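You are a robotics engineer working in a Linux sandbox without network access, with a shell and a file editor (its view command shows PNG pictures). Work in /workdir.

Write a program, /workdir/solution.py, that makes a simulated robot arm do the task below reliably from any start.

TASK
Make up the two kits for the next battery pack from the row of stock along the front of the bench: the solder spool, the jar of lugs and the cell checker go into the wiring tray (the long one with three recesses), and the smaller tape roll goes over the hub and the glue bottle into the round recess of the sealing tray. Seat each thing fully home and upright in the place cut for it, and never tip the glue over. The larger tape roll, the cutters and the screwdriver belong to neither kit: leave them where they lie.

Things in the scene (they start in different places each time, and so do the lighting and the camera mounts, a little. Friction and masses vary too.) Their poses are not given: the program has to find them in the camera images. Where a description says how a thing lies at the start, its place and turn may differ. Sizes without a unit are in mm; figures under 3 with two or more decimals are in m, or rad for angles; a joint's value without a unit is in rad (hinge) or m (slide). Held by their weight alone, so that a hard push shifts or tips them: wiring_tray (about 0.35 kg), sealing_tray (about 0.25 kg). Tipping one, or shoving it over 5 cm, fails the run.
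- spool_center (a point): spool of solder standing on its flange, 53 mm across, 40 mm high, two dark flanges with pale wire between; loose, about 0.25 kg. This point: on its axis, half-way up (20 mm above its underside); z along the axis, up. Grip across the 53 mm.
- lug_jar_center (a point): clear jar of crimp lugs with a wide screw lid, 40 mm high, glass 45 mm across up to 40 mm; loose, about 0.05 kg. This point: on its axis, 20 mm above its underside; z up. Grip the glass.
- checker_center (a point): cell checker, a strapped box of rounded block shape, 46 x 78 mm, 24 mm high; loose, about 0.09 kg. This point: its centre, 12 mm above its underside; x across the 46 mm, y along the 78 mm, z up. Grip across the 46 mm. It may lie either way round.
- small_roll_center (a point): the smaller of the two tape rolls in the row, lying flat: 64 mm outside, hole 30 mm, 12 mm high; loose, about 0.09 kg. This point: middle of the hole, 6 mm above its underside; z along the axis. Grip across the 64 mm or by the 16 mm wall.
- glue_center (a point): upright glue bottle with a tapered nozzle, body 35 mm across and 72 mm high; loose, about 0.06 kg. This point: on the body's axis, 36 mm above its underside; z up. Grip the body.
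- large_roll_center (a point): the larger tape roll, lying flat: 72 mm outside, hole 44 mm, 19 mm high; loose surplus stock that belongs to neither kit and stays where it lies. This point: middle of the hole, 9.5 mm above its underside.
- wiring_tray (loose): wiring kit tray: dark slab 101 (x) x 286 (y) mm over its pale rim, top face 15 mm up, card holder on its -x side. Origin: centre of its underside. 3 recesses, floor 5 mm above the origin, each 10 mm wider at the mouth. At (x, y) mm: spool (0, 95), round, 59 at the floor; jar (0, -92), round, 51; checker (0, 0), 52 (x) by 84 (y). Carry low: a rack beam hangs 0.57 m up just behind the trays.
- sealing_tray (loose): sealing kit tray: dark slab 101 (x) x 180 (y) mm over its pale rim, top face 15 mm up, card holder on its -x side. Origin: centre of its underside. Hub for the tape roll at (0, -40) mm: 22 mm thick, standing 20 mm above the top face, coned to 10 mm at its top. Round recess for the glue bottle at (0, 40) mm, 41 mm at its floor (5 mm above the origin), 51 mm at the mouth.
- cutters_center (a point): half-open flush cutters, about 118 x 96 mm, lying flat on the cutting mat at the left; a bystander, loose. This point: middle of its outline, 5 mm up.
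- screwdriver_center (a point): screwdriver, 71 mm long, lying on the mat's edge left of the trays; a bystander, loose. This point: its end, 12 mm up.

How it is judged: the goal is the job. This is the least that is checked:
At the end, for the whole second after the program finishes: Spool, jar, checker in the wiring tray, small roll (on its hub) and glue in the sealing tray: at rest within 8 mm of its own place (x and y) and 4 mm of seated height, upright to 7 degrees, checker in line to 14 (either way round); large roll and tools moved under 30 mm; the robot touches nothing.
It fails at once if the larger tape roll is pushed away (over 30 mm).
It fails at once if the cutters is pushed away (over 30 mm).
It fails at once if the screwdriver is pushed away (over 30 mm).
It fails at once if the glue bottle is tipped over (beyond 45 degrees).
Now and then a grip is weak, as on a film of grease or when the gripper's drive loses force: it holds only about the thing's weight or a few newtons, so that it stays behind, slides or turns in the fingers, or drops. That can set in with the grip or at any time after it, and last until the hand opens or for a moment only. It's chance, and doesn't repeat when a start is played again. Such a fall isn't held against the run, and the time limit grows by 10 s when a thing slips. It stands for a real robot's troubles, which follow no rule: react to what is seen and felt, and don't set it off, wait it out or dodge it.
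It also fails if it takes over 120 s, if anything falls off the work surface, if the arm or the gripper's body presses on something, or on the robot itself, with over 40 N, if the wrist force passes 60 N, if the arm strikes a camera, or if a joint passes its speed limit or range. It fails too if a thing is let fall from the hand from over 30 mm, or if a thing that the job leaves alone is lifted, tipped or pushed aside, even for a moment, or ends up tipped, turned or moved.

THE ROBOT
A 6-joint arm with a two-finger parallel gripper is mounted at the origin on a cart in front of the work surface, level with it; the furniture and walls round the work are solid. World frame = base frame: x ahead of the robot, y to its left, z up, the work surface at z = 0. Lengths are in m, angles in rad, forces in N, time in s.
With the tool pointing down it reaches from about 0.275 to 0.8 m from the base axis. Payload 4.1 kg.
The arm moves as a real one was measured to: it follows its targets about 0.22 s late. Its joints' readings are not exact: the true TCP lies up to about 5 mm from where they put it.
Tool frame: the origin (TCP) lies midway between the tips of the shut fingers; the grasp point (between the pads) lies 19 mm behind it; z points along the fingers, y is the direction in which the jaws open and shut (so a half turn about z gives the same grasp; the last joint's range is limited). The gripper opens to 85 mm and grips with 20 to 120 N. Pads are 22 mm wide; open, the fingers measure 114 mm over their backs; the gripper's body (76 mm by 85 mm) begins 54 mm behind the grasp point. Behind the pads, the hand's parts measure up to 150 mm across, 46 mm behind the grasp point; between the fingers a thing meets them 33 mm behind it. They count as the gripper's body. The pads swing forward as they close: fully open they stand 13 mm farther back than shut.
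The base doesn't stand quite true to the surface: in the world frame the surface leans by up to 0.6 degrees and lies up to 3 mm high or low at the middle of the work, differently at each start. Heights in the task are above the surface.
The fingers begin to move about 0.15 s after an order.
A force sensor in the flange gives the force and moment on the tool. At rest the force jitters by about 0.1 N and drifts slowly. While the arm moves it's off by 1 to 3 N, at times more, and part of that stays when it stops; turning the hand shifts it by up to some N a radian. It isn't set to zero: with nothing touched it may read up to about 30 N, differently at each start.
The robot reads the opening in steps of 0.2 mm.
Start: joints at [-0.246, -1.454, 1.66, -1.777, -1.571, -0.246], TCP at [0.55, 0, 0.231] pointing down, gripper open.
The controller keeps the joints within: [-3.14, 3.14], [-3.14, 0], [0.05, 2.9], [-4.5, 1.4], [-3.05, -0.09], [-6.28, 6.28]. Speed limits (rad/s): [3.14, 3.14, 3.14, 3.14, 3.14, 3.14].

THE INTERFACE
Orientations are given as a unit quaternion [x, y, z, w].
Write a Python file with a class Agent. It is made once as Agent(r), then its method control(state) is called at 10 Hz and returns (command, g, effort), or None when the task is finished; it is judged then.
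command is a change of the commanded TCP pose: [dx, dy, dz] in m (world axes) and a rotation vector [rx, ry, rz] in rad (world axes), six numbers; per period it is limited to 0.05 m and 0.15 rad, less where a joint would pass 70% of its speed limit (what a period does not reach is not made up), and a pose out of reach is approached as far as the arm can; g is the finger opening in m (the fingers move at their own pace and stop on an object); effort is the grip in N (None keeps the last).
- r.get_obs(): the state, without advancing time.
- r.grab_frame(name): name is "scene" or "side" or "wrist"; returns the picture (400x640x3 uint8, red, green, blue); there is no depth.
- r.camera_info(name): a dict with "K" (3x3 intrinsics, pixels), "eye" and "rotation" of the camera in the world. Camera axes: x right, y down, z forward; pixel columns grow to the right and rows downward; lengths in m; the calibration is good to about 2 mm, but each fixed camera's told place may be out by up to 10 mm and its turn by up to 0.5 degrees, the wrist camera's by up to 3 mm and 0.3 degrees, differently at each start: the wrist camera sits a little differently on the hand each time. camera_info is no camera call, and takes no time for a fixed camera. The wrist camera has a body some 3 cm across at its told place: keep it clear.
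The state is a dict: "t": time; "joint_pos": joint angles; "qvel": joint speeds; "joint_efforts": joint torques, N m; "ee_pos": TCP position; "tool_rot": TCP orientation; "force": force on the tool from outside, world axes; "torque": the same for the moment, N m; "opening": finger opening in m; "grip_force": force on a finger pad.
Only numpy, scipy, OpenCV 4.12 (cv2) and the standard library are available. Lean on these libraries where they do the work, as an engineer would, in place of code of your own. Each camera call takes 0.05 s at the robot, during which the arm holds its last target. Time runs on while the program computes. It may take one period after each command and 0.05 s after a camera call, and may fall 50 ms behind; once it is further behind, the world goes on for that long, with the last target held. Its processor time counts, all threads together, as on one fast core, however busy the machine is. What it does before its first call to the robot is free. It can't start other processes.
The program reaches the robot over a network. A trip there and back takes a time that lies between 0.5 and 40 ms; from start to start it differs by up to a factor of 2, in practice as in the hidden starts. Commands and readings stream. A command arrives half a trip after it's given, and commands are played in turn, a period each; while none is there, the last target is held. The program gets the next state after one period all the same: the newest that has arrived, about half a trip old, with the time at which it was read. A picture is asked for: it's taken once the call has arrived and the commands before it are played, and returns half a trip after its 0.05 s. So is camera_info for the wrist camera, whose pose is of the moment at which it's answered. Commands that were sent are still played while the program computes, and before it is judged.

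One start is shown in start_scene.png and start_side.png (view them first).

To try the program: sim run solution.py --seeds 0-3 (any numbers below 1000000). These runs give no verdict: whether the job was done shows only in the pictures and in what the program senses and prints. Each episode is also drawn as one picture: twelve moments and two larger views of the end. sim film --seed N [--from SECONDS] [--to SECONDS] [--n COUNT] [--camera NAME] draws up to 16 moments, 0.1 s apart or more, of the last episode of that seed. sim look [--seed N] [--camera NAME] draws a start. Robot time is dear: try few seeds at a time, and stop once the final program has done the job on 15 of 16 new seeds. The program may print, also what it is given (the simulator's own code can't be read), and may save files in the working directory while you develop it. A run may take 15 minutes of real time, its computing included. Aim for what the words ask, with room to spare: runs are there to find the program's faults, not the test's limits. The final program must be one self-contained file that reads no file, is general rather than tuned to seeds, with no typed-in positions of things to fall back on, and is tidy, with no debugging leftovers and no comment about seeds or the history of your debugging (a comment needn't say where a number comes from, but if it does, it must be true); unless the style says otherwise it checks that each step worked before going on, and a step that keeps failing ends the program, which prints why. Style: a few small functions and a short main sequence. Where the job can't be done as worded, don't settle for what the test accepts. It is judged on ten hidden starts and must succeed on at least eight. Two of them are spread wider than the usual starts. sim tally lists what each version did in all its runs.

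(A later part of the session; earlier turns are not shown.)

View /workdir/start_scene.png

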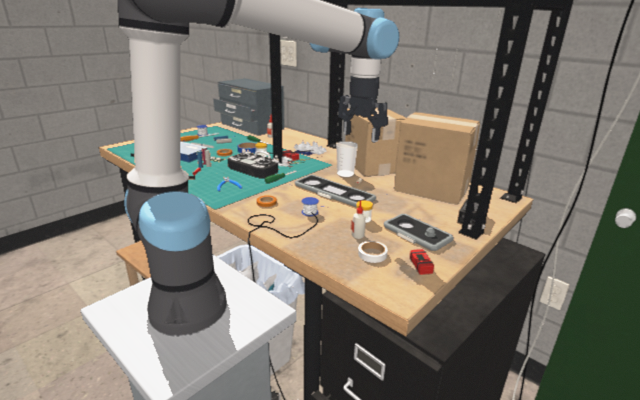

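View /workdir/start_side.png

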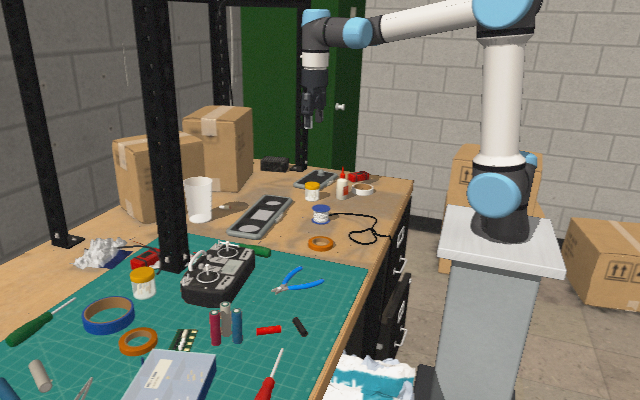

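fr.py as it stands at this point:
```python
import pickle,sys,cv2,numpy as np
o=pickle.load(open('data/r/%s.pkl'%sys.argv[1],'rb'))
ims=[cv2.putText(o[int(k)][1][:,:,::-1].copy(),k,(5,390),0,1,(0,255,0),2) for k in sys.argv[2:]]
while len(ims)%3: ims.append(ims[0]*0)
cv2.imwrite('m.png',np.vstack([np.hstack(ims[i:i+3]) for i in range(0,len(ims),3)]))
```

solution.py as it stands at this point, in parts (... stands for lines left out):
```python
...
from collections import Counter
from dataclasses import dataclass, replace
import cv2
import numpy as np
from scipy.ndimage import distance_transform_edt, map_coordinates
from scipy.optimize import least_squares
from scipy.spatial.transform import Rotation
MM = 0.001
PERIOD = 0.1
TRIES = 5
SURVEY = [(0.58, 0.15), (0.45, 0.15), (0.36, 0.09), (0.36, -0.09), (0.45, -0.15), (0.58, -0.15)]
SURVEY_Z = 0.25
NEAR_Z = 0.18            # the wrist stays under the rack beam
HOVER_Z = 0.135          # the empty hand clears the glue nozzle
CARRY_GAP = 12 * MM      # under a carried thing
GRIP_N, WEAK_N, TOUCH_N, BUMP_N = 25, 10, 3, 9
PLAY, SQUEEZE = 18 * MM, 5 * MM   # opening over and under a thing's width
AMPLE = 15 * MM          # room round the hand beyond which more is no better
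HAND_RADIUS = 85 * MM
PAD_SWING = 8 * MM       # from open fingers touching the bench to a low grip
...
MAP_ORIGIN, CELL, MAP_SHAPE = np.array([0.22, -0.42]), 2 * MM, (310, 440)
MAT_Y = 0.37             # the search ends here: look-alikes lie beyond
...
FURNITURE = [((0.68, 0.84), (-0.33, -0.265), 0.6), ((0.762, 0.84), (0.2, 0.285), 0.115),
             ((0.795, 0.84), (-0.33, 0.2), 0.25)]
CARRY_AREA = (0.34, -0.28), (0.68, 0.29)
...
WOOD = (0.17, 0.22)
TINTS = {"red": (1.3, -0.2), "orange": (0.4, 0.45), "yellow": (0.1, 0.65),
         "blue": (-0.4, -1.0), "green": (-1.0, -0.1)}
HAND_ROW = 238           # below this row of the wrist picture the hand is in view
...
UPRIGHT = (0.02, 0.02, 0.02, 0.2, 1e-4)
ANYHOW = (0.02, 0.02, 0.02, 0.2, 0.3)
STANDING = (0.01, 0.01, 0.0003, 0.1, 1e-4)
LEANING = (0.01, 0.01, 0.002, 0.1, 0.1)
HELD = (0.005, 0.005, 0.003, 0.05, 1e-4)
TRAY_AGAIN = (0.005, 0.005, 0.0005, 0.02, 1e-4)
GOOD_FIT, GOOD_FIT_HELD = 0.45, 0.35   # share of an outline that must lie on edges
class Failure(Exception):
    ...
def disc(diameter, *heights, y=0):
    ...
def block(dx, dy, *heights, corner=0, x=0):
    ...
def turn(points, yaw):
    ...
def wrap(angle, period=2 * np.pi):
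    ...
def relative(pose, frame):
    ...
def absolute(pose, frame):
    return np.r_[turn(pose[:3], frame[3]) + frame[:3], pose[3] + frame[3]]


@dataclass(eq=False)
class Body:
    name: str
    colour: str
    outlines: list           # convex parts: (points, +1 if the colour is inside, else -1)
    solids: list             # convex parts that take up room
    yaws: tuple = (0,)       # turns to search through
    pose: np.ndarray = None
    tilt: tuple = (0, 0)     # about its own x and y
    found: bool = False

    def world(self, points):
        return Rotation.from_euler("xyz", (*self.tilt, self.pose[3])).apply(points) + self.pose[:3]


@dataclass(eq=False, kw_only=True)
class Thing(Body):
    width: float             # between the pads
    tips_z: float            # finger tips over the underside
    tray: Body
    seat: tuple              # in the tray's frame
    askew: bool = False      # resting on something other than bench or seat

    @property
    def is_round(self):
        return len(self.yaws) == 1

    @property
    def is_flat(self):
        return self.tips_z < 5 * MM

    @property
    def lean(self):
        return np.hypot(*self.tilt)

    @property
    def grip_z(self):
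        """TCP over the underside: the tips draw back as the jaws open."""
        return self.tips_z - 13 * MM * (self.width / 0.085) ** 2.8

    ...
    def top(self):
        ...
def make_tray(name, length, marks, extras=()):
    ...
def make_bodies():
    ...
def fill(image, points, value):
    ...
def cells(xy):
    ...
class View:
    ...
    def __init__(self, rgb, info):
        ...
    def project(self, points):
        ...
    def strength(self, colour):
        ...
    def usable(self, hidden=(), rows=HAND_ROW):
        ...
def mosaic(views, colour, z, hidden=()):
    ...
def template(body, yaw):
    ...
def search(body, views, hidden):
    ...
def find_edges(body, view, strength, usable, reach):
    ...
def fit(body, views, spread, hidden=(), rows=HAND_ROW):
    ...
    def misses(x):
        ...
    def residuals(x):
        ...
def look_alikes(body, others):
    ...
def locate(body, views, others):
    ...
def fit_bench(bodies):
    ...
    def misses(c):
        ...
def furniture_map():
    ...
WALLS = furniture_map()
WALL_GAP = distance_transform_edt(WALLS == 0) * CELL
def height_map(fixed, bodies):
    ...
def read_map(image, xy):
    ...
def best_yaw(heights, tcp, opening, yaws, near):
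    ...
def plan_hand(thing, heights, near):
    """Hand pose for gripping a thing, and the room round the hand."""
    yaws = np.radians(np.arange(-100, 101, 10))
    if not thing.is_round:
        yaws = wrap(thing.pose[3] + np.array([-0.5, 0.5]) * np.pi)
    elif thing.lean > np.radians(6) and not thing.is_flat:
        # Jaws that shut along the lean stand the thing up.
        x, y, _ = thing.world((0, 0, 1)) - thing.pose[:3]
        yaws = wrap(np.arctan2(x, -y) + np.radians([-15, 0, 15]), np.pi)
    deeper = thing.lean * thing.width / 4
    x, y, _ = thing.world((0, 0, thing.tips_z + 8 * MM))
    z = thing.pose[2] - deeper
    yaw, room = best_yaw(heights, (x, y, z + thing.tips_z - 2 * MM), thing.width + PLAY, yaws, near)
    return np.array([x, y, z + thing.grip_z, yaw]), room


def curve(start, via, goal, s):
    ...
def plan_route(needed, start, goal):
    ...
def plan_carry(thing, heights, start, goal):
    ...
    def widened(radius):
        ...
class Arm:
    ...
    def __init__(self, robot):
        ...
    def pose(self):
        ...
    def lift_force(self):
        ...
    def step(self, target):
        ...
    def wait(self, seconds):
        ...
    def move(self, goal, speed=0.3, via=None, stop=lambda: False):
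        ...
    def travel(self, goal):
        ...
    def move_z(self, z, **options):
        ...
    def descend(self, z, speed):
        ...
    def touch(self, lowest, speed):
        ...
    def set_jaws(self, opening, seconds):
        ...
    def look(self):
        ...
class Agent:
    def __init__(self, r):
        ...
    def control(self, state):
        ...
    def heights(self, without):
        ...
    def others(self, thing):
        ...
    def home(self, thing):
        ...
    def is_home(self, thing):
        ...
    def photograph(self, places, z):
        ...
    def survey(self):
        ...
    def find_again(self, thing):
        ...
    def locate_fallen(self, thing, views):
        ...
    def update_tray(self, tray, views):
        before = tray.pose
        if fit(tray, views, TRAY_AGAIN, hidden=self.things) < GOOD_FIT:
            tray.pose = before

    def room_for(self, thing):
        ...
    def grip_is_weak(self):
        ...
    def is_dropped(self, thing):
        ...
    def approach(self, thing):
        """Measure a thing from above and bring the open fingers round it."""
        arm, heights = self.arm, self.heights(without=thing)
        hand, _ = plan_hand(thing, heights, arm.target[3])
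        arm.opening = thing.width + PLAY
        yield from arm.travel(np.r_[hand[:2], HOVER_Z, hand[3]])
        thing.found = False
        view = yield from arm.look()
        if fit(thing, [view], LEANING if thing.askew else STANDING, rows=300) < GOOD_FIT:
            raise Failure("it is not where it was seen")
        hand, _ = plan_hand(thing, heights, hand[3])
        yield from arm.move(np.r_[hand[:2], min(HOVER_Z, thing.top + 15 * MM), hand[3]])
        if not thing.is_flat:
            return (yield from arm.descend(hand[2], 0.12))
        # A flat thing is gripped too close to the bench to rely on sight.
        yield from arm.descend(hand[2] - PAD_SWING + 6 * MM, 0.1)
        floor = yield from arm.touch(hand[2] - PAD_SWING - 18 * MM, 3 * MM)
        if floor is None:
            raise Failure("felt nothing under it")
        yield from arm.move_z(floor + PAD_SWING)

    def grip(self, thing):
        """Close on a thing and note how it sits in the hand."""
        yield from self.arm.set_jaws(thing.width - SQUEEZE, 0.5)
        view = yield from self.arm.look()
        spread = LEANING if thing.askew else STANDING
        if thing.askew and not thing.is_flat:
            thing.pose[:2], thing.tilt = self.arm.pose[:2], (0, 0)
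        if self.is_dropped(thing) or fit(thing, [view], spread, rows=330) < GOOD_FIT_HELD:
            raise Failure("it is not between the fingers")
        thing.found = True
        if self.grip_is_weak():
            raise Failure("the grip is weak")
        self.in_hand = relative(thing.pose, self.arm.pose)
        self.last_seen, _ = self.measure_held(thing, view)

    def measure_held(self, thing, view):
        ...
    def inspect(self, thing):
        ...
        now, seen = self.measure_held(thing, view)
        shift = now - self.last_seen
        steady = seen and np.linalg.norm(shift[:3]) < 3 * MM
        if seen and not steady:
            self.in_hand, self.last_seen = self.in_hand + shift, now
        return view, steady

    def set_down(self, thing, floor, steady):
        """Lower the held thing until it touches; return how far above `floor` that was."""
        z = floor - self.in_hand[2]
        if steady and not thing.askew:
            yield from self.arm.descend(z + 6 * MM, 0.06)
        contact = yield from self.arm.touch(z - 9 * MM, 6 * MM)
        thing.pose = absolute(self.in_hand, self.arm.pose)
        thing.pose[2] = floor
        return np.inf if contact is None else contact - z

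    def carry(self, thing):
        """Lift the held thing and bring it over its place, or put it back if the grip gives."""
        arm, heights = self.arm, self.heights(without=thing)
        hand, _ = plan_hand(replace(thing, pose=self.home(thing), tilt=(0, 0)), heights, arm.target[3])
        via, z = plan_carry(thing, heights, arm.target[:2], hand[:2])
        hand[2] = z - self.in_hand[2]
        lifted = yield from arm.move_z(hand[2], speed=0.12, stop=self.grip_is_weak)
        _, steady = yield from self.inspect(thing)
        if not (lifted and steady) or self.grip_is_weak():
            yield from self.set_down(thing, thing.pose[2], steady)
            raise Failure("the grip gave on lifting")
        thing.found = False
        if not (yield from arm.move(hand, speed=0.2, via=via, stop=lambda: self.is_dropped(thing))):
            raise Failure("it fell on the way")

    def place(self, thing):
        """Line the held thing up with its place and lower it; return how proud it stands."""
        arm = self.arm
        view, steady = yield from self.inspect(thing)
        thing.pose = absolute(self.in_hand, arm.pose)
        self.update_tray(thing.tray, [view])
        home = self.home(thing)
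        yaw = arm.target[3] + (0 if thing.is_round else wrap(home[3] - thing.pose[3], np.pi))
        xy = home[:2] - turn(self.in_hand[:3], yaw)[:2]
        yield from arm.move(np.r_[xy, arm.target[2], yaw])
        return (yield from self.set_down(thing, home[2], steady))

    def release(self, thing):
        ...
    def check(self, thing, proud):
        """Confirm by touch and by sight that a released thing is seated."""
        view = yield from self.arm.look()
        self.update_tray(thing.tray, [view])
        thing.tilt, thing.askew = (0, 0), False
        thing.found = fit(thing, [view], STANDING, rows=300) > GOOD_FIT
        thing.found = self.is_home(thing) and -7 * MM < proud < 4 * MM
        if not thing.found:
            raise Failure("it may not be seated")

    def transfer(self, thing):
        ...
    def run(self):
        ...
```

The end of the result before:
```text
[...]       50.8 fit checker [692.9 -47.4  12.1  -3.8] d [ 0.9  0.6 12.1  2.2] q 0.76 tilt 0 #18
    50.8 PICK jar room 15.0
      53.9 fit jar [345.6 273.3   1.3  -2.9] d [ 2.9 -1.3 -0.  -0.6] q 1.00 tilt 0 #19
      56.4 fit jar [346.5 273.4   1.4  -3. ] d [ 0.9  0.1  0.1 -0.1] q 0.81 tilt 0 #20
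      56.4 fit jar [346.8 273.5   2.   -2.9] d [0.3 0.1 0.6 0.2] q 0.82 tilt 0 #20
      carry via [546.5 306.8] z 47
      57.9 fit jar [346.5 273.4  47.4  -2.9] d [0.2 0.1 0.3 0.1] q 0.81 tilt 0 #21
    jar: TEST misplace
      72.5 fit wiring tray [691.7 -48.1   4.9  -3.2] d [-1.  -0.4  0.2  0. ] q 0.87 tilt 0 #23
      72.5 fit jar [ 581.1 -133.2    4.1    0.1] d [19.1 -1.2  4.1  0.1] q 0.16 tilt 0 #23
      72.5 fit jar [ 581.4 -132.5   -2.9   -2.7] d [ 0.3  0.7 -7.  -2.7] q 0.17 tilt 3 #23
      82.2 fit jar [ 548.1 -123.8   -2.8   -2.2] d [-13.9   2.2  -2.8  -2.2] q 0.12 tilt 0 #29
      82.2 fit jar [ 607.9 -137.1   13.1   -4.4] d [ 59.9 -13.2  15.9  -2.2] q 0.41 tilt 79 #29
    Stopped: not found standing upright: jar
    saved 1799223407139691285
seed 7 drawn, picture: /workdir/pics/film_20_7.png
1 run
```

```bash
cd /workdir; python3 fr.py 1799223407149893173 13 15 16 29 30 31 32 33 35; cp m.png m1.png; python3 fr.py 1799223407139691285 13 22 23;  python3 -c "
import cv2,numpy as np
cv2.imwrite('m.png',np.vstack([cv2.imread('m1.png'),cv2.imread('m.png')]))"
```

View /workdir/m.png

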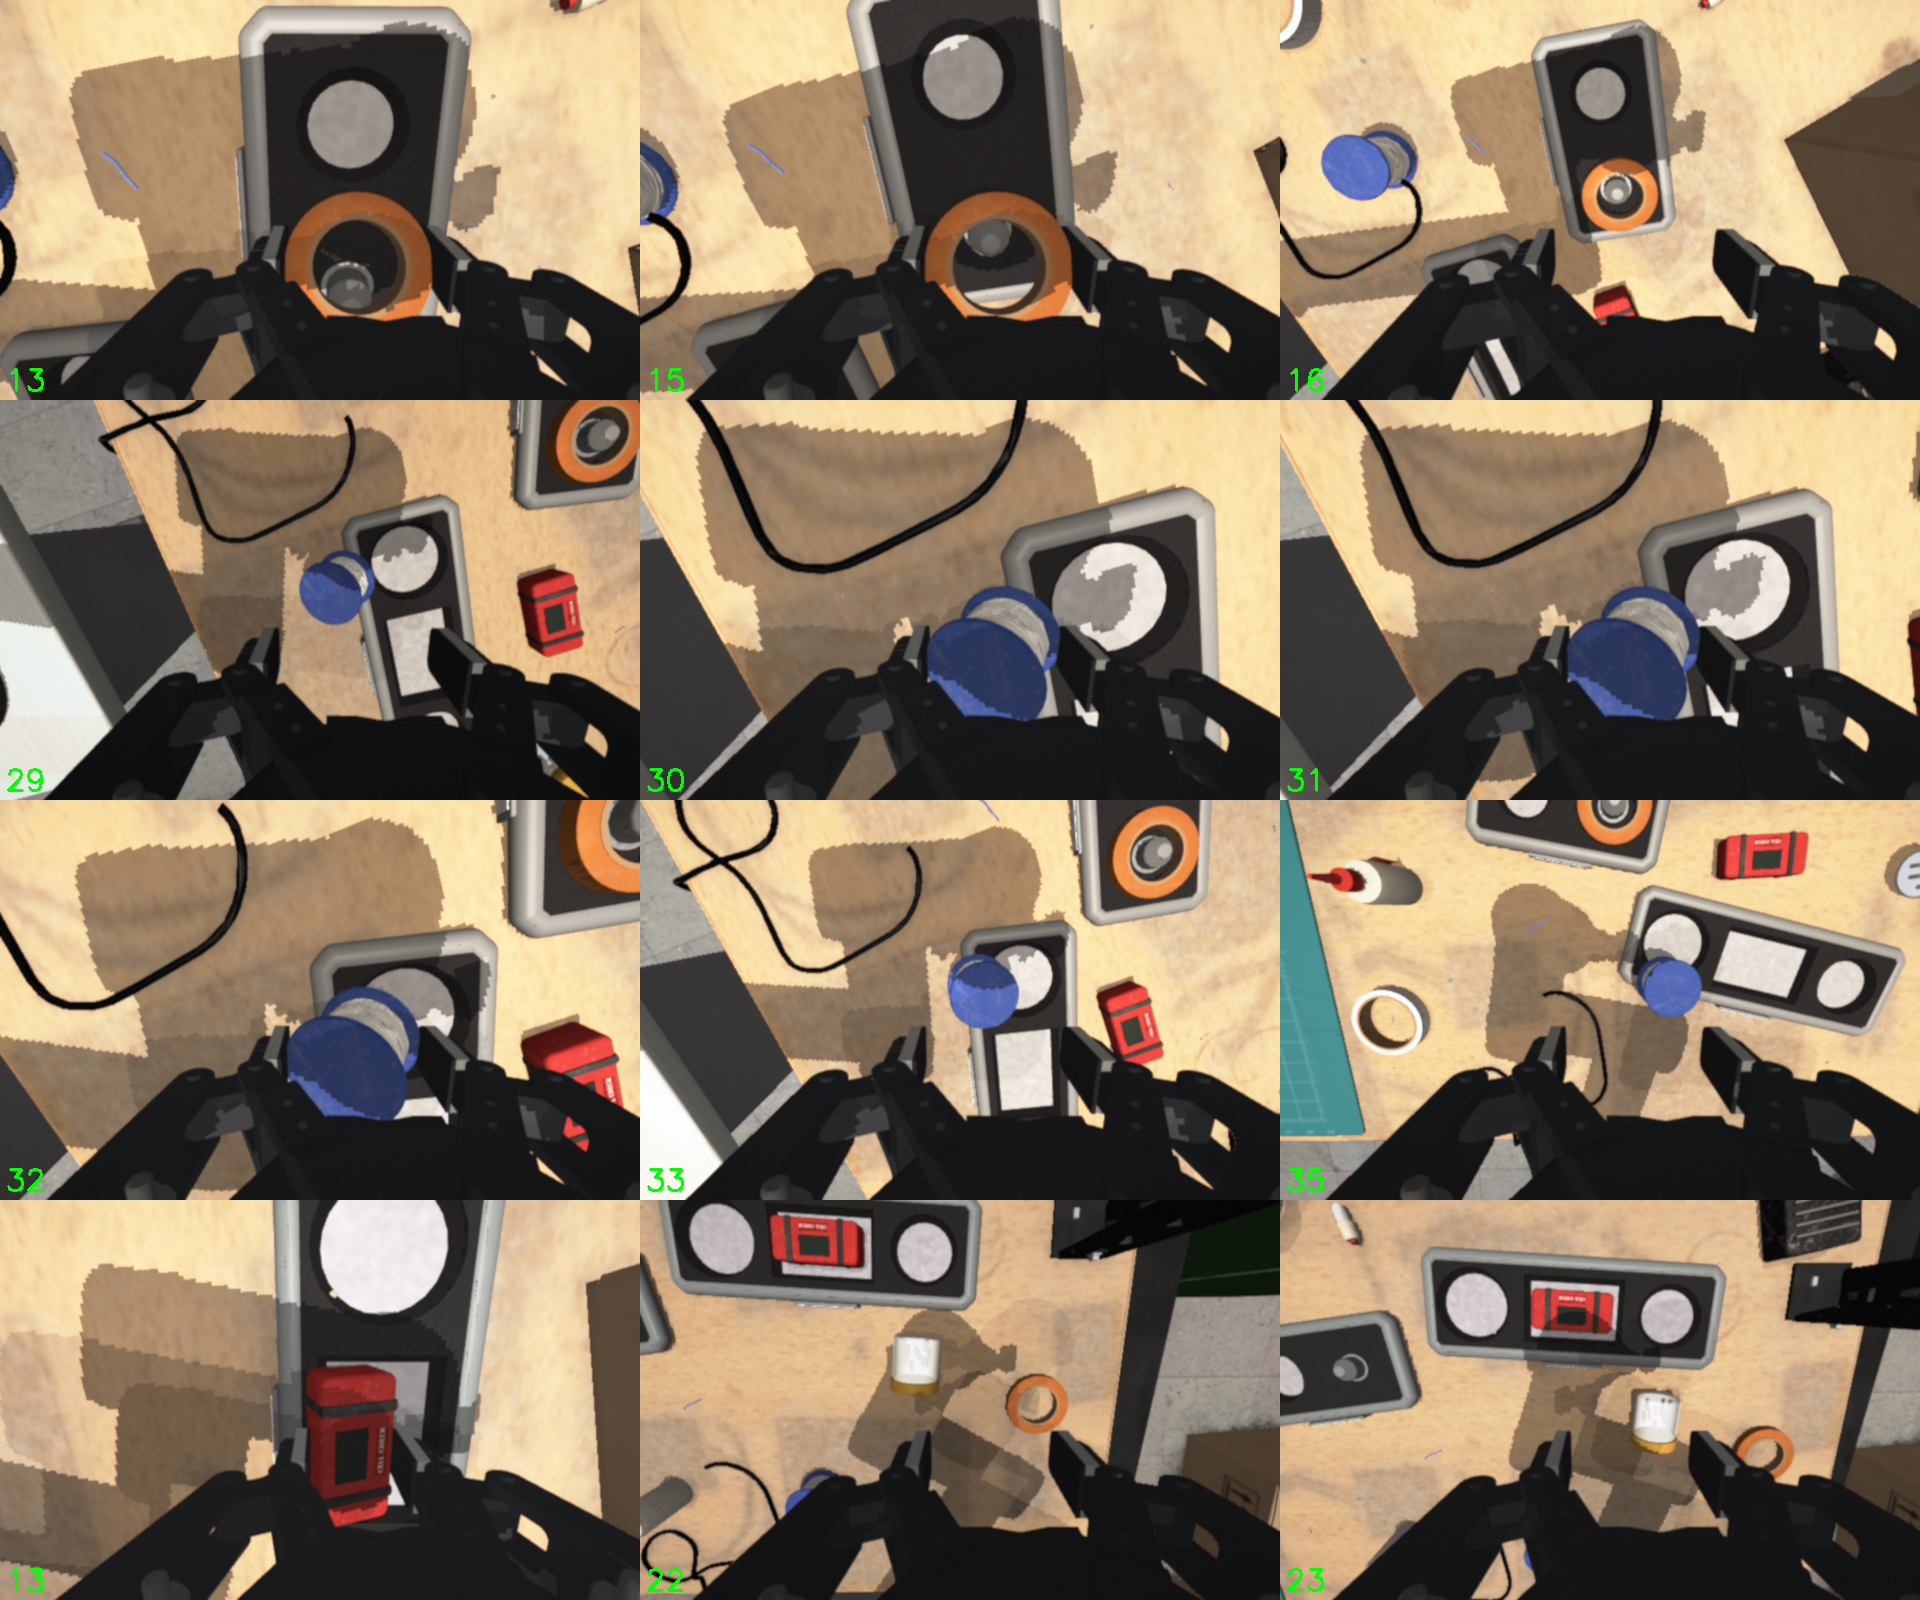

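```bash
cd /workdir; python3 - <<'E'
s=open('solution.py').read()
def rep(a,b,n=1):
    global s
    assert a in s,a
    s=s.replace(a,b)
rep("elif thing.lean > np.radians(6) and not thing.is_flat:\n        # Jaws that shut along the lean stand the thing up.","elif thing.lean > np.radians(10) and not thing.is_flat:\n        # Only across its lean does a round thing offer the pads parallel sides.")
rep("np.arctan2(x, -y) + np.radians([-15, 0, 15])","np.arctan2(y, x) + np.radians([-20, -10, 0, 10, 20])")
rep('''        spread = LEANING if thing.askew else STANDING
        if thing.askew and not thing.is_flat:
            thing.pose[:2], thing.tilt = self.arm.pose[:2], (0, 0)
''','')
rep("fit(thing, [view], spread, rows=330)","fit(thing, [view], thing.spread, rows=330)")
rep("LEANING if thing.askew else STANDING","thing.spread")
rep('''    @property
    def grip_z''','''    @property
    def sag(self):
        """How far the lean puts its lowest edge under the middle of its underside."""
        return max(self.pose[2] - self.world(self.solids[0])[:, 2].min(), 0)

    @property
    def spread(self):
        return LEANING if self.askew else STANDING

    @property
    def grip_z''')
rep("hand[2] = z - self.in_hand[2]","hand[2] = z + thing.sag - self.in_hand[2]")
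rep("z = floor - self.in_hand[2]","z = floor + thing.sag - self.in_hand[2]")
rep("if steady and not thing.askew:\n            yield from self.arm.descend(z + 6 * MM, 0.06)","if steady:\n            yield from self.arm.descend(z + (10 if thing.askew else 6) * MM, 0.06)")
rep("self.set_down(thing, thing.pose[2], steady)\n","self.set_down(thing, thing.pose[2] - thing.sag, steady)\n            thing.found = not thing.askew\n")
rep('''        before = tray.pose
        if fit(tray, views, TRAY_AGAIN, hidden=self.things) < GOOD_FIT:
            tray.pose = before
''','''        """Measure a tray again; return whether it was seen well enough."""
        trial = replace(tray)
        seen = fit(trial, views, TRAY_AGAIN, hidden=self.things) > GOOD_FIT
        if seen:
            tray.pose = trial.pose
        return seen
''')
rep("        self.update_tray(thing.tray, [view])\n        home =","        seen = self.update_tray(thing.tray, [view])\n        home =")
rep("home[2], steady))","home[2], steady and seen))")
rep("self.set_down(thing, floor, steady)","x") if False else None
rep('''def set_down(self, thing, floor, steady):
        """Lower the held thing until it touches; return how far above `floor` that was."""''','''def set_down(self, thing, floor, sure):
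        """Lower the held thing until it touches; return how far above `floor` that was.

        Unless the heights are `sure`, creep all the way.
        """''')
rep("        if steady:\n            yield from self.arm.descend","        if sure:\n            yield from self.arm.descend")
open('solution.py','w').write(s)
E
(cat solution.py dbg.txt mess.txt; echo "WHICH={'spool':(-.057,0,0)}") > devA.py
sim run devA.py --seeds 9; cat solution.py
```

```text
seed 9: ran (106.49 s, 3.51 s of it while the program computed)
  peaks (forces smoothed over 0.04 s; joint_speed as a share of its limit): {'wrist_N': 14.8, 'joint_speed': 0.34}
  printed:
    9.9 PICK small roll room 15.0
      14.8 fit small roll [449.7 115.8   1.2  -1. ] d [ 0.9 -0.4  0.1 -0.8] q 0.98 tilt 0 #7
      20.1 fit small roll [449.9 114.3   1.7  -1.3] d [ 0.2 -1.4  0.5 -0.3] q 0.94 tilt 0 #8
      20.1 fit small roll [450.4 114.5   2.6  -1.3] d [0.5 0.1 0.8 0.1] q 0.96 tilt 0 #8
      carry via [560.8 132.7] z 49
      21.6 fit small roll [450.5 114.5  49.6  -1.7] d [ 0.6  0.1  1.  -0.4] q 1.00 tilt 0 #9
      24.3 fit small roll [672.7 148.4  49.5  -1.5] d [ 0.6  0.2  0.9 -0.2] q 0.99 tilt 0 #10
      24.3 fit sealing tray [666.3 187.9   1.8   9.9] d [ 1.1 -1.2  0.1  0.2] q 1.00 tilt 0 #10
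      27.3 set_down steady True proud -0.6 in_hand [ 0.2 -1.4  3.8 -1.3] yaw 0
      29.5 fit sealing tray [666.7 188.    2.    9.9] d [ 0.4  0.1  0.2 -0. ] q 1.00 tilt 0 #11
      29.5 fit small roll [673.1 148.6  16.9  -1.4] d [-0.5  0.1  0.1 -0.1] q 1.00 tilt 0 #11
    29.5 PICK checker room 15.0
      32.4 fit checker [ 420.  -184.4    1.2   82.3] d [-3.2  0.5 -0.  -0.1] q 0.92 tilt 0 #12
      34.7 fit checker [ 420.1 -186.     1.3   82.7] d [ 0.1 -1.7  0.1  0.3] q 0.81 tilt 0 #13
      34.7 fit checker [ 420.3 -186.     1.7   82.7] d [0.2 0.  0.4 0. ] q 0.81 tilt 0 #13
      carry via [481.4 -31.4] z 38
      36.1 fit checker [ 420.1 -185.8   38.3   82.7] d [0.2 0.  0.4 0. ] q 0.81 tilt 0 #14
      39.9 fit checker [660.9 -58.6  38.1   4.3] d [-0.3 -0.1  0.1 -0.2] q 0.81 tilt 0 #15
      39.9 fit wiring tray [661.  -57.9   2.6   4.1] d [-1.8  0.5  0.5 -0.1] q 0.99 tilt 0 #15
      43.0 set_down steady True proud -1.6 in_hand [  0.2  -1.5 -12.   90.3] yaw -86
      45.1 fit wiring tray [660.6 -57.8   3.    4.1] d [-0.4  0.1  0.5  0.1] q 0.99 tilt 0 #16
      45.1 fit checker [660.7 -57.6   6.8   4. ] d [-0.4  0.4 -0.  -0.1] q 0.93 tilt 0 #16
    45.1 PICK glue room 15.0
      47.9 fit glue [455.1 262.5   1.1   1.4] d [ 0.4  0.8 -0.  -0.2] q 0.93 tilt 0 #17
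      50.3 weak 2.8 34.8 z 50.0
      50.3 fit glue [454.  261.8   1.    3.9] d [-1.  -0.7 -0.   2.5] q 0.90 tilt 0 #18
    glue: the grip is weak
    51.5 PICK glue room 15.0
      52.4 fit glue [453.7 262.1   1.    3.8] d [-0.3  0.3 -0.  -0.1] q 0.93 tilt 0 #19
      54.8 fit glue [452.7 261.7   1.    5.5] d [-1.1 -0.3 -0.   1.7] q 0.90 tilt 0 #20
      54.8 fit glue [452.4 262.4  -0.3   5.6] d [-0.3  0.7 -1.3  0.1] q 0.90 tilt 0 #20
      carry via [526.8 184.7] z 38
      56.1 fit glue [452.1 262.5  36.    5.3] d [-0.5  0.9 -1.9 -0.1] q 0.90 tilt 0 #21
      58.8 fit glue [658.2 227.7  36.5   5.5] d [-0.4  0.7 -1.4  0. ] q 0.90 tilt 0 #22
      58.8 fit sealing tray [666.3 189.7   2.1   9.9] d [-0.4  1.8  0.1 -0. ] q 0.99 tilt 0 #22
      61.9 set_down steady True proud -1.1 in_hand [  0.2  -1.2 -49.2  85.5] yaw -80
      63.8 fit sealing tray [666.1 189.6   2.1   9.9] d [-0.2 -0.1  0.1 -0. ] q 1.00 tilt 0 #23
      63.8 fit glue [659.  229.3   6.7   5.6] d [-0.7  0.1 -0.   0.1] q 0.93 tilt 0 #23
    63.8 PICK spool room 15.0
      65.5 fit spool [541.6 286.4   1.3  -6. ] d [ 0.4  0.7 -0.  -0. ] q 1.00 tilt 0 #24
      67.9 fit spool [540.4 285.6   1.1  -4. ] d [-1.2 -0.7 -0.1  2. ] q 0.92 tilt 0 #25
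      67.9 fit spool [539.9 286.2  -0.2  -4.5] d [-0.5  0.6 -1.4 -0.5] q 0.86 tilt 0 #25
      carry via [507.7 131.7] z 30
      69.1 fit spool [539.9 286.   29.   -4.1] d [-0.2  0.4 -0.8 -0.1] q 0.86 tilt 0 #26
    spool: TEST misplace
      79.9 fit wiring tray [662.9 -58.3   2.7   4.2] d [ 2.3 -0.5 -0.3  0.1] q 0.99 tilt 0 #28
      79.9 fit spool [582.2  30.4   3.9  -0.6] d [ 4.2  0.4  3.9 -0.6] q 0.52 tilt 0 #28
      79.9 fit spool [594.5  31.6  10.    1.2] d [12.3  1.1  6.1  1.9] q 0.96 tilt 22 #28
    79.9 PICK spool room 15.0
      81.5 fit spool [593.5  31.2   9.7   1.1] d [-1.1 -0.3 -0.3 -0.2] q 0.93 tilt 21 #29
      84.0 fit spool [592.3  29.7   8.9   0.3] d [-1.2 -1.5 -0.8 -0.7] q 0.73 tilt 21 #30
      84.0 fit spool [592.3  29.7   8.8   0.3] d [-0.   0.  -0.1 -0. ] q 0.73 tilt 21 #30
      carry via [620.4  33.6] z 30
      85.2 fit spool [592.   29.8  38.7   0.2] d [ 0.   0.  -0.1 -0.1] q 0.73 tilt 21 #31
      86.9 fit spool [661.8  32.6  38.4 -23.3] d [-0.1 -0.2 -0.3 -0.4] q 0.70 tilt 21 #32
      86.9 fit wiring tray [662.3 -58.6   2.9   3.9] d [-0.6 -0.3  0.2 -0.3] q 0.95 tilt 0 #32
      90.6 set_down steady True proud -2.7 in_hand [ 7.   1.1 -9.  17.1] yaw -40
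      92.8 fit wiring tray [662.1 -58.5   3.1   3.9] d [-0.2  0.1  0.2  0. ] q 0.99 tilt 0 #33
      92.8 fit spool [658.1  38.    6.8 -23.6] d [ 2.   2.   0.1 -0.7] q 1.00 tilt 0 #33
    92.8 PICK jar room 15.0
      94.7 fit jar [ 550.  -143.3    1.6   -4. ] d [-3.1  0.4 -0.  -0.1] q 1.00 tilt 0 #34
      97.1 fit jar [ 549.3 -144.7    1.6   -3.4] d [-0.7 -1.4 -0.   0.6] q 0.72 tilt 0 #35
      97.1 fit jar [ 549.1 -144.6    1.2   -3.5] d [-0.2  0.  -0.4 -0.1] q 0.73 tilt 0 #35
      carry via [ 609.2 -146.8] z 30
      98.4 fit jar [ 548.9 -144.6   29.4   -3.5] d [-0.2  0.  -0.5 -0. ] q 0.73 tilt 0 #36
      100.2 fit jar [ 667.1 -151.6   29.4   -3.5] d [-0.3  0.  -0.6 -0. ] q 0.72 tilt 0 #37
      100.2 fit wiring tray [660.5 -59.3   3.1   3.9] d [-1.6 -0.8  0.   0. ] q 1.00 tilt 0 #37
      103.0 set_down steady True proud -0.7 in_hand [  0.2  -1.6 -14.1  36.6] yaw -40
      105.2 fit wiring tray [660.4 -59.3   3.1   3.9] d [-0.1 -0.1  0.   0. ] q 1.00 tilt 0 #38
      105.2 fit jar [ 666.5 -150.5    6.9   -3.1] d [-0.3  0.6  0.   0.3] q 1.00 tilt 0 #38
    Both kits are made up.
    saved 1799223685768998627
seed 9 drawn, picture: /workdir/pics/film_22_9.png
1 run
"""Make up the wiring kit and the sealing kit.

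The wrist camera surveys the bench; every body is found by template search and
then by fitting its outline to image edges. Each thing is picked in the jaw
direction with most room, carried low, lined up with its place in one picture
that shows both, lowered until it touches, and checked after release.

Poses are (x, y, z, yaw) in m and rad; a body's origin is mid-underside.
"""
from collections import Counter
from dataclasses import dataclass, replace

import cv2
import numpy as np
from scipy.ndimage import distance_transform_edt, map_coordinates
from scipy.optimize import least_squares
from scipy.spatial.transform import Rotation

MM = 0.001
PERIOD = 0.1
TRIES = 5
SURVEY = [(0.58, 0.15), (0.45, 0.15), (0.36, 0.09), (0.36, -0.09), (0.45, -0.15), (0.58, -0.15)]
SURVEY_Z = 0.25
NEAR_Z = 0.18            # the wrist stays under the rack beam
HOVER_Z = 0.135          # the empty hand clears the glue nozzle
CARRY_GAP = 12 * MM      # under a carried thing
GRIP_N, WEAK_N, TOUCH_N, BUMP_N = 25, 10, 3, 9
PLAY, SQUEEZE = 18 * MM, 5 * MM   # opening over and under a thing's width
AMPLE = 15 * MM          # room round the hand beyond which more is no better
HAND_RADIUS = 85 * MM
PAD_SWING = 8 * MM       # from open fingers touching the bench to a low grip

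# The map of the bench: corner, cell size, cell counts.
MAP_ORIGIN, CELL, MAP_SHAPE = np.array([0.22, -0.42]), 2 * MM, (310, 440)
MAT_Y = 0.37             # the search ends here: look-alikes lie beyond
# Furniture to keep clear of (rack upright, cup, cartons): x range, y range, height.
FURNITURE = [((0.68, 0.84), (-0.33, -0.265), 0.6), ((0.762, 0.84), (0.2, 0.285), 0.115),
             ((0.795, 0.84), (-0.33, 0.2), 0.25)]
CARRY_AREA = (0.34, -0.28), (0.68, 0.29)

# Colours as (log R/G, log G/B): the bench's, and the others' offsets from it.
WOOD = (0.17, 0.22)
TINTS = {"red": (1.3, -0.2), "orange": (0.4, 0.45), "yellow": (0.1, 0.65),
         "blue": (-0.4, -1.0), "green": (-1.0, -0.1)}
HAND_ROW = 238           # below this row of the wrist picture the hand is in view

# How far a fit may take a pose: x, y, z, yaw, tilt.
UPRIGHT = (0.02, 0.02, 0.02, 0.2, 1e-4)
ANYHOW = (0.02, 0.02, 0.02, 0.2, 0.3)
STANDING = (0.01, 0.01, 0.0003, 0.1, 1e-4)
LEANING = (0.01, 0.01, 0.002, 0.1, 0.1)
HELD = (0.005, 0.005, 0.003, 0.05, 1e-4)
TRAY_AGAIN = (0.005, 0.005, 0.0005, 0.02, 1e-4)
GOOD_FIT, GOOD_FIT_HELD = 0.45, 0.35   # share of an outline that must lie on edges


class Failure(Exception):
    """A step did not work."""


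# ---------------------------------------------------------------- the bodies

def disc(diameter, *heights, y=0):
    """Points round a circle at each height; sizes in mm."""
    a = np.linspace(0, 2 * np.pi, 40, endpoint=False)
    ring = np.c_[np.cos(a), np.sin(a)] * diameter / 2 + (0, y)
    return MM * np.array([(*p, z) for z in heights for p in ring])


def block(dx, dy, *heights, corner=0, x=0):
    """Corners of a rectangle, cut off by `corner`, at each height; sizes in mm."""
    return MM * np.array([(x + i * (dx / 2 - a), j * (dy / 2 - corner + a), z) for z in heights
                          for i in (-1, 1) for j in (-1, 1) for a in (0, corner)])


def turn(points, yaw):
    return Rotation.from_euler("z", yaw).apply(points)


def wrap(angle, period=2 * np.pi):
    return (angle + period / 2) % period - period / 2


def relative(pose, frame):
    return np.r_[turn(pose[:3] - frame[:3], -frame[3]), pose[3] - frame[3]]


def absolute(pose, frame):
    return np.r_[turn(pose[:3], frame[3]) + frame[:3], pose[3] + frame[3]]


@dataclass(eq=False)
class Body:
    name: str
    colour: str
    outlines: list           # convex parts: (points, +1 if the colour is inside, else -1)
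    solids: list             # convex parts that take up room
    yaws: tuple = (0,)       # turns to search through
    pose: np.ndarray = None
    tilt: tuple = (0, 0)     # about its own x and y
    found: bool = False

    def world(self, points):
        return Rotation.from_euler("xyz", (*self.tilt, self.pose[3])).apply(points) + self.pose[:3]


@dataclass(eq=False, kw_only=True)
class Thing(Body):
    width: float             # between the pads
    tips_z: float            # finger tips over the underside
    tray: Body
    seat: tuple              # in the tray's frame
    askew: bool = False      # resting on something other than bench or seat

    @property
    def is_round(self):
        return len(self.yaws) == 1

    @property
    def is_flat(self):
        return self.tips_z < 5 * MM

    @property
    def lean(self):
        return np.hypot(*self.tilt)

    @property
    def sag(self):
        """How far the lean puts its lowest edge under the middle of its underside."""
        return max(self.pose[2] - self.world(self.solids[0])[:, 2].min(), 0)

    @property
    def spread(self):
        return LEANING if self.askew else STANDING

    @property
    def grip_z(self):
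        """TCP over the underside: the tips draw back as the jaws open."""
        return self.tips_z - 13 * MM * (self.width / 0.085) ** 2.8

    @property
    def top(self):
        return self.world(self.solids[-1])[:, 2].max()


def make_tray(name, length, marks, extras=()):
    face = block(77, length - 24, 14.5, corner=3)
    solids = [block(101, length, 0, 15), block(10, 64, 0, 24, x=-54), *extras]
    return Body(name, "pale", [(face, -1)] + [(m, 1) for m in marks], solids,
                np.radians(np.arange(-75, 76, 3)))


def make_bodies():
    """The trays, the large roll, and the things in their preferred order."""
    hub = np.r_[disc(27, 15, y=-40), disc(22, 28, y=-40), disc(10, 35, y=-40)]
    wiring = make_tray("wiring tray", 286, [disc(59, 5, y=95), block(52, 84, 5), disc(51, 5, y=-92)])
    sealing = make_tray("sealing tray", 180, [disc(41, 5, y=40), hub], [hub])
    large = Body("large roll", "pale", [(disc(72, 19), 1), (disc(61, 19), -1)], [disc(72, 0, 19)])
    nozzle = np.r_[disc(17, 72, 83), disc(3, 111)]
    box = block(36, 74, 2, 23, corner=3)
    things = [
        Thing("small roll", "orange", [(disc(64, 0, 12), 1), (disc(43, 12), -1)], [disc(64, 0, 12)],
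              width=63 * MM, tips_z=2.5 * MM, tray=sealing, seat=(0, -0.040, 0.015)),
        Thing("checker", "red", [(box, 1)], [box], np.radians(np.arange(-90, 90, 6)),
              width=36 * MM, tips_z=13 * MM, tray=wiring, seat=(0, 0, 0.005)),
        Thing("glue", "red", [(disc(17, 72, 83), 1)], [disc(35, 0, 74), nozzle],
              width=35 * MM, tips_z=50 * MM, tray=sealing, seat=(0, 0.040, 0.005)),
        Thing("jar", "yellow", [(disc(48, 43, 51), 1)], [disc(48, 0, 51)],
              width=45 * MM, tips_z=16 * MM, tray=wiring, seat=(0, -0.092, 0.005)),
        Thing("spool", "blue", [(disc(53, 0, 40), 1)], [disc(53, 0, 40)],
              width=53 * MM, tips_z=16 * MM, tray=wiring, seat=(0, 0.095, 0.005))]
    return [wiring, sealing, large], things


# -------------------------------------------------------------------- seeing

def fill(image, points, value):
    """Paint the convex hull of some (column, row) points."""
    cv2.fillConvexPoly(image, cv2.convexHull(np.int32(np.round(points * 16))), value, shift=4)


def cells(xy):
    """Map (column, row) of world points."""
    return ((np.asarray(xy)[..., :2] - MAP_ORIGIN) / CELL)[..., ::-1]


class View:
    """A wrist picture and the camera that took it."""

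    def __init__(self, rgb, info):
        self.eye = np.asarray(info["eye"])
        self.matrix = np.asarray(info["K"]) @ Rotation.from_quat(info["rotation"]).as_matrix().T
        self.rgb = cv2.GaussianBlur(np.float32(rgb), (0, 0), 0.7) + 12
        chroma = -np.diff(np.log(self.rgb))
        sample = chroma[::8, ::8].reshape(-1, 2)
        wood = sample[np.linalg.norm(sample - WOOD, axis=1) < 0.15]
        self.chroma = chroma - np.float32(np.median(np.r_[wood, [WOOD]], axis=0))

    def project(self, points):
        p = (points - self.eye) @ self.matrix.T
        return p[:, :2] / np.maximum(p[:, 2:], 0.01)

    def strength(self, colour):
        """How much of a colour each pixel shows; tints are blind to shadow."""
        if colour == "pale":
            return self.rgb[..., 2] / 160
        a, b = np.float32(TINTS[colour] / np.linalg.norm(TINTS[colour]))
        u, v = self.chroma[..., 0], self.chroma[..., 1]
        return np.maximum(a * u + b * v - abs(a * v - b * u), 0)

    def usable(self, hidden=(), rows=HAND_ROW):
        """Mask of the pixels above `rows` that show none of the hidden bodies."""
        mask = np.ones(self.rgb.shape[:2], np.uint8)
        mask[rows:] = 0
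        for body in hidden:
            for solid in body.solids:
                fill(mask, self.project(body.world(solid)), 0)
        return cv2.erode(mask, np.ones((5, 5), np.uint8), borderValue=0)


def mosaic(views, colour, z, hidden=()):
    """Mean strength of a colour over the map, as if all lay at height z."""
    total, count = np.zeros((2, *MAP_SHAPE), np.float32)
    for view in views:
        plane = np.c_[(0, CELL, 0), (CELL, 0, 0), np.r_[MAP_ORIGIN, z] - view.eye]
        value, seen = (cv2.warpPerspective(np.float32(image), view.matrix @ plane, MAP_SHAPE[::-1],
                                           flags=cv2.INTER_LINEAR | cv2.WARP_INVERSE_MAP)
                       for image in (view.strength(colour), view.usable(hidden)))
< truncated lines 306-483 >
...ad_map(needed, paths).max(axis=1)
    length = np.linalg.norm(np.diff(paths, axis=1), axis=2).sum(axis=1)
    crowding = np.maximum(HAND_RADIUS + AMPLE - read_map(WALL_GAP, paths), 0).mean(axis=1)
    straying = np.linalg.norm(paths - np.clip(paths, *CARRY_AREA), axis=2).mean(axis=1)
    best = np.argmin(length + 8 * top + 60 * crowding + 30 * straying)
    return vias[best], top[best]


def plan_carry(thing, heights, start, goal):
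    """A route on which the thing can travel low, and the height for its underside."""
    def widened(radius):
        size = 2 * round(radius / CELL) + 1
        return cv2.dilate(heights, cv2.getStructuringElement(cv2.MORPH_ELLIPSE, (size, size)))

    reach = max(np.hypot(*thing.solids[0][:, :2].T).max(), thing.width / 2 + 15 * MM)
    needed = np.maximum(widened(reach + 8 * MM), widened(HAND_RADIUS) - thing.grip_z - 55 * MM)
    via, top = plan_route(needed, start, goal)
    return via, top + CARRY_GAP


# -------------------------------------------------------------------- acting

class Arm:
    """Moves of the downward-pointing hand, as generators of control commands."""

    def __init__(self, robot):
        self.robot, self.state = robot, robot.get_obs()
        self.target, self.opening = self.pose, 0.085

    @property
    def pose(self):
        x_axis = Rotation.from_quat(self.state["tool_rot"]).apply((1, 0, 0))
        return np.r_[self.state["ee_pos"], np.arctan2(x_axis[1], x_axis[0])]

    @property
    def lift_force(self):
        return self.state["force"][2]

    def step(self, target):
        change, self.target = target - self.target, np.array(target)
        yield np.r_[change[:3], 0, 0, change[3]], self.opening, GRIP_N

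    def wait(self, seconds):
        for _ in range(round(seconds / PERIOD)):
            yield from self.step(self.target)

    def move(self, goal, speed=0.3, via=None, stop=lambda: False):
        """Move smoothly; if `stop` fires, halt on the spot and return False."""
        start, goal = self.target, np.array(goal)
        middle = (start + goal) / 2
        if via is not None:
            middle[:2] = via
        path = curve(start, middle, goal, np.linspace(0, 1, 50)[:, None])
        arc = np.r_[0, np.cumsum(np.linalg.norm(np.diff(path, axis=0) / (speed, speed, speed, 1.2), axis=1) + 1e-9)]
        t = np.linspace(0, 1, int(1.5 * arc[-1] / PERIOD) + 4)[1:]
        for s in np.interp(t * t * (3 - 2 * t) * arc[-1], arc, np.linspace(0, 1, 50)):
            yield from self.step(curve(start, middle, goal, s))
            if stop():
                here = self.pose
                yield from self.step(np.r_[here[:2], max(here[2], self.target[2]), self.target[3]])
                return False
        return True

    def travel(self, goal):
        """Take the empty hand across the bench, round the furniture."""
        via, _ = plan_route(np.zeros(MAP_SHAPE), self.target[:2], np.array(goal[:2]))
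        yield from self.move(goal, speed=0.35, via=via)

    def move_z(self, z, **options):
        return (yield from self.move(np.r_[self.target[:2], z, self.target[3]], **options))

    def descend(self, z, speed):
        """Go down through what should be free air."""
        rest = self.lift_force
        if not (yield from self.move_z(z, speed=speed, stop=lambda: self.lift_force - rest > BUMP_N)):
            yield from self.step(self.target + (0, 0, 5 * MM, 0))
            raise Failure("met something on the way down")
        yield from self.wait(0.2)

    def touch(self, lowest, speed):
        """Creep down to contact and back off it; return the height of contact, or None."""
        rest = self.lift_force
        while self.target[2] > lowest:
            yield from self.step(self.target - (0, 0, speed * PERIOD, 0))
            if self.lift_force - rest > TOUCH_N:
                z = self.pose[2]
                yield from self.step(np.r_[self.target[:2], z + 2 * MM, self.target[3]])
                yield from self.step(np.r_[self.target[:2], z + 0.5 * MM, self.target[3]])
                return z
        return None

    def set_jaws(self, opening, seconds):
        self.opening = opening
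        yield from self.wait(seconds)

    def look(self):
        """Let the arm come to rest and take a wrist picture."""
        for _ in range(10):
            if np.abs(self.state["qvel"]).max() < 0.012 and np.linalg.norm(self.pose[:3] - self.target[:3]) < MM:
                break
            yield from self.wait(PERIOD)
        view = View(self.robot.grab_frame("wrist"), self.robot.camera_info("wrist"))
        yield from self.wait(PERIOD)
        return view


class Agent:
    def __init__(self, r):
        self.fixtures, self.things = make_bodies()
        self.arm = Arm(r)
        self.program = self.run()

    def control(self, state):
        self.arm.state = state
        return next(self.program, None)

    def heights(self, without):
        return height_map(self.mat, [b for b in self.fixtures + self.things if b is not without])

    def others(self, thing):
        return [other for other in self.things if other is not thing]

    def home(self, thing):
        xy = thing.tray.world(thing.seat)[:2]
        return np.r_[xy, self.bench(xy) + thing.seat[2], thing.tray.pose[3]]

    def is_home(self, thing):
        """Whether a thing, as last seen, sits in its place."""
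        error = thing.pose - self.home(thing)
        in_line = thing.is_round or abs(wrap(error[3], np.pi)) < np.radians(5)
        seated = np.hypot(*error[:2]) < 5.5 * MM and error[2] < 3.5 * MM and not thing.askew
        return thing.found and seated and in_line

    def photograph(self, places, z):
        views = []
        for x, y in places:
            yield from self.arm.travel((x, y, z, 0))
            views.append((yield from self.arm.look()))
        return views

    def survey(self):
        """Find the bodies, the bench's height and the cutting mat with its tools."""
        views = [(yield from self.arm.look())] + (yield from self.photograph(SURVEY, SURVEY_Z))
        bodies = self.fixtures + self.things
        for i, body in enumerate(bodies):
            locate(body, views, bodies[:i])
        self.bench = fit_bench(bodies)
        for i, body in enumerate(bodies):
            body.pose[2] = self.bench(body.pose)
            fit(body, views, STANDING, look_alikes(body, bodies[:i]))
        self.mat = np.float32(mosaic(views, "green", 0) > 0.3) * np.float32(25 * MM)

    def find_again(self, thing):
        """Look for a thing near the hand, and failing that all over the bench."""
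        x, y = np.clip(self.arm.target[:2] - (0.02, 0), (0.38, -0.14), (0.6, 0.25))
        views = yield from self.photograph([(x - 0.03, y - 0.05), (x + 0.03, y + 0.05)], NEAR_Z)
        self.update_tray(thing.tray, views)
        self.locate_fallen(thing, views)
        if not thing.found:
            views += yield from self.photograph(SURVEY, SURVEY_Z)
            self.locate_fallen(thing, views)

    def locate_fallen(self, thing, views):
        """Find a thing that may have come to rest leaning on an edge."""
        others, thing.askew = self.others(thing), False
        quality = locate(thing, views, others)
        on_bench = abs(thing.pose[2] - self.bench(thing.pose)) < 3 * MM
        if quality < 0.7 or not (on_bench or self.is_home(thing)):
            quality = fit(thing, views, ANYHOW, look_alikes(thing, others))
            plausible = -6 * MM < thing.pose[2] - self.bench(thing.pose) < 60 * MM
            thing.askew, thing.found = True, quality > GOOD_FIT and plausible and thing.lean < 0.7

    def update_tray(self, tray, views):
        """Measure a tray again; return whether it was seen well enough."""
        trial = replace(tray)
        seen = fit(trial, views, TRAY_AGAIN, hidden=self.things) > GOOD_FIT
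        if seen:
            tray.pose = trial.pose
        return seen

    def room_for(self, thing):
        heights = self.heights(without=thing)
        return plan_hand(thing, heights, self.arm.target[3])[1]

    def grip_is_weak(self):
        return self.arm.state["grip_force"] < WEAK_N

    def is_dropped(self, thing):
        return self.arm.state["opening"] < thing.width - SQUEEZE + MM

    def approach(self, thing):
        """Measure a thing from above and bring the open fingers round it."""
        arm, heights = self.arm, self.heights(without=thing)
        hand, _ = plan_hand(thing, heights, arm.target[3])
        arm.opening = thing.width + PLAY
        yield from arm.travel(np.r_[hand[:2], HOVER_Z, hand[3]])
        thing.found = False
        view = yield from arm.look()
        if fit(thing, [view], thing.spread, rows=300) < GOOD_FIT:
            raise Failure("it is not where it was seen")
        hand, _ = plan_hand(thing, heights, hand[3])
        yield from arm.move(np.r_[hand[:2], min(HOVER_Z, thing.top + 15 * MM), hand[3]])
        if not thing.is_flat:
            return (yield from arm.descend(hand[2], 0.12))
        # A flat thing is gripped too close to the bench to rely on sight.
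        yield from arm.descend(hand[2] - PAD_SWING + 6 * MM, 0.1)
        floor = yield from arm.touch(hand[2] - PAD_SWING - 18 * MM, 3 * MM)
        if floor is None:
            raise Failure("felt nothing under it")
        yield from arm.move_z(floor + PAD_SWING)

    def grip(self, thing):
        """Close on a thing and note how it sits in the hand."""
        yield from self.arm.set_jaws(thing.width - SQUEEZE, 0.5)
        view = yield from self.arm.look()
        if self.is_dropped(thing) or fit(thing, [view], thing.spread, rows=330) < GOOD_FIT_HELD:
            raise Failure("it is not between the fingers")
        thing.found = True
        if self.grip_is_weak():
            raise Failure("the grip is weak")
        self.in_hand = relative(thing.pose, self.arm.pose)
        self.last_seen, _ = self.measure_held(thing, view)

    def measure_held(self, thing, view):
        """The held thing's pose in the hand as a picture shows it, and whether it fits."""
        held = replace(thing, pose=absolute(self.in_hand, self.arm.pose))
        seen = fit(held, [view], HELD, rows=330) > GOOD_FIT_HELD
        return relative(held.pose, self.arm.pose), seen

    def inspect(self, thing):
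        """Look at the held thing; return the picture and whether it has stayed put."""
        view = yield from self.arm.look()
        if self.is_dropped(thing):
            raise Failure("it slipped out of the hand")
        now, seen = self.measure_held(thing, view)
        shift = now - self.last_seen
        steady = seen and np.linalg.norm(shift[:3]) < 3 * MM
        if seen and not steady:
            self.in_hand, self.last_seen = self.in_hand + shift, now
        return view, steady

    def set_down(self, thing, floor, sure):
        """Lower the held thing until it touches; return how far above `floor` that was.

        Unless the heights are `sure`, creep all the way.
        """
        z = floor + thing.sag - self.in_hand[2]
        if sure:
            yield from self.arm.descend(z + (10 if thing.askew else 6) * MM, 0.06)
        contact = yield from self.arm.touch(z - 9 * MM, 6 * MM)
        thing.pose = absolute(self.in_hand, self.arm.pose)
        thing.pose[2] = floor
        return np.inf if contact is None else contact - z

    def carry(self, thing):
        """Lift the held thing and bring it over its place, or put it back if the grip gives."""
        arm, heights = self.arm, self.heights(without=thing)
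        hand, _ = plan_hand(replace(thing, pose=self.home(thing), tilt=(0, 0)), heights, arm.target[3])
        via, z = plan_carry(thing, heights, arm.target[:2], hand[:2])
        hand[2] = z + thing.sag - self.in_hand[2]
        lifted = yield from arm.move_z(hand[2], speed=0.12, stop=self.grip_is_weak)
        _, steady = yield from self.inspect(thing)
        if not (lifted and steady) or self.grip_is_weak():
            yield from self.set_down(thing, thing.pose[2] - thing.sag, steady)
            thing.found = not thing.askew
            raise Failure("the grip gave on lifting")
        thing.found = False
        if not (yield from arm.move(hand, speed=0.2, via=via, stop=lambda: self.is_dropped(thing))):
            raise Failure("it fell on the way")

    def place(self, thing):
        """Line the held thing up with its place and lower it; return how proud it stands."""
        arm = self.arm
        view, steady = yield from self.inspect(thing)
        thing.pose = absolute(self.in_hand, arm.pose)
        seen = self.update_tray(thing.tray, [view])
        home = self.home(thing)
        yaw = arm.target[3] + (0 if thing.is_round else wrap(home[3] - thing.pose[3], np.pi))
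        xy = home[:2] - turn(self.in_hand[:3], yaw)[:2]
        yield from arm.move(np.r_[xy, arm.target[2], yaw])
        return (yield from self.set_down(thing, home[2], steady and seen))

    def release(self, thing):
        """Open the fingers just clear of the thing and rise."""
        yield from self.arm.set_jaws(max(self.arm.opening, thing.width + 12 * MM), 0.4)
        yield from self.arm.move_z(max(self.arm.target[2], HOVER_Z), speed=0.22)

    def check(self, thing, proud):
        """Confirm by touch and by sight that a released thing is seated."""
        view = yield from self.arm.look()
        self.update_tray(thing.tray, [view])
        thing.tilt, thing.askew = (0, 0), False
        thing.found = fit(thing, [view], STANDING, rows=300) > GOOD_FIT
        thing.found = self.is_home(thing) and -7 * MM < proud < 4 * MM
        if not thing.found:
            raise Failure("it may not be seated")

    def transfer(self, thing):
        """One try at moving a thing to its place; return whether it is there."""
        try:
            yield from self.approach(thing)
            yield from self.grip(thing)
            yield from self.carry(thing)
            proud = yield from self.place(thing)
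            yield from self.release(thing)
            yield from self.check(thing, proud)
        except Failure as why:
            print(f"{thing.name}: {why}")
            yield from self.release(thing)
            if not thing.found:
                yield from self.find_again(thing)
        return self.is_home(thing)

    def run(self):
        yield from self.survey()
        todo, tries = list(self.things), Counter()
        while todo:
            missing = [body.name for body in self.fixtures + todo if not body.found]
            if missing:
                return print("Stopped: not found standing upright:", ", ".join(missing))
            thing = max(todo, key=lambda t: (tries[t] > 0, self.room_for(t)))
            tries[thing] += 1
            if (yield from self.transfer(thing)):
                todo.remove(thing)
            elif tries[thing] == TRIES:
                return print(f"Stopped: {thing.name} failed {TRIES} times.")
        print("Both kits are made up.")
```

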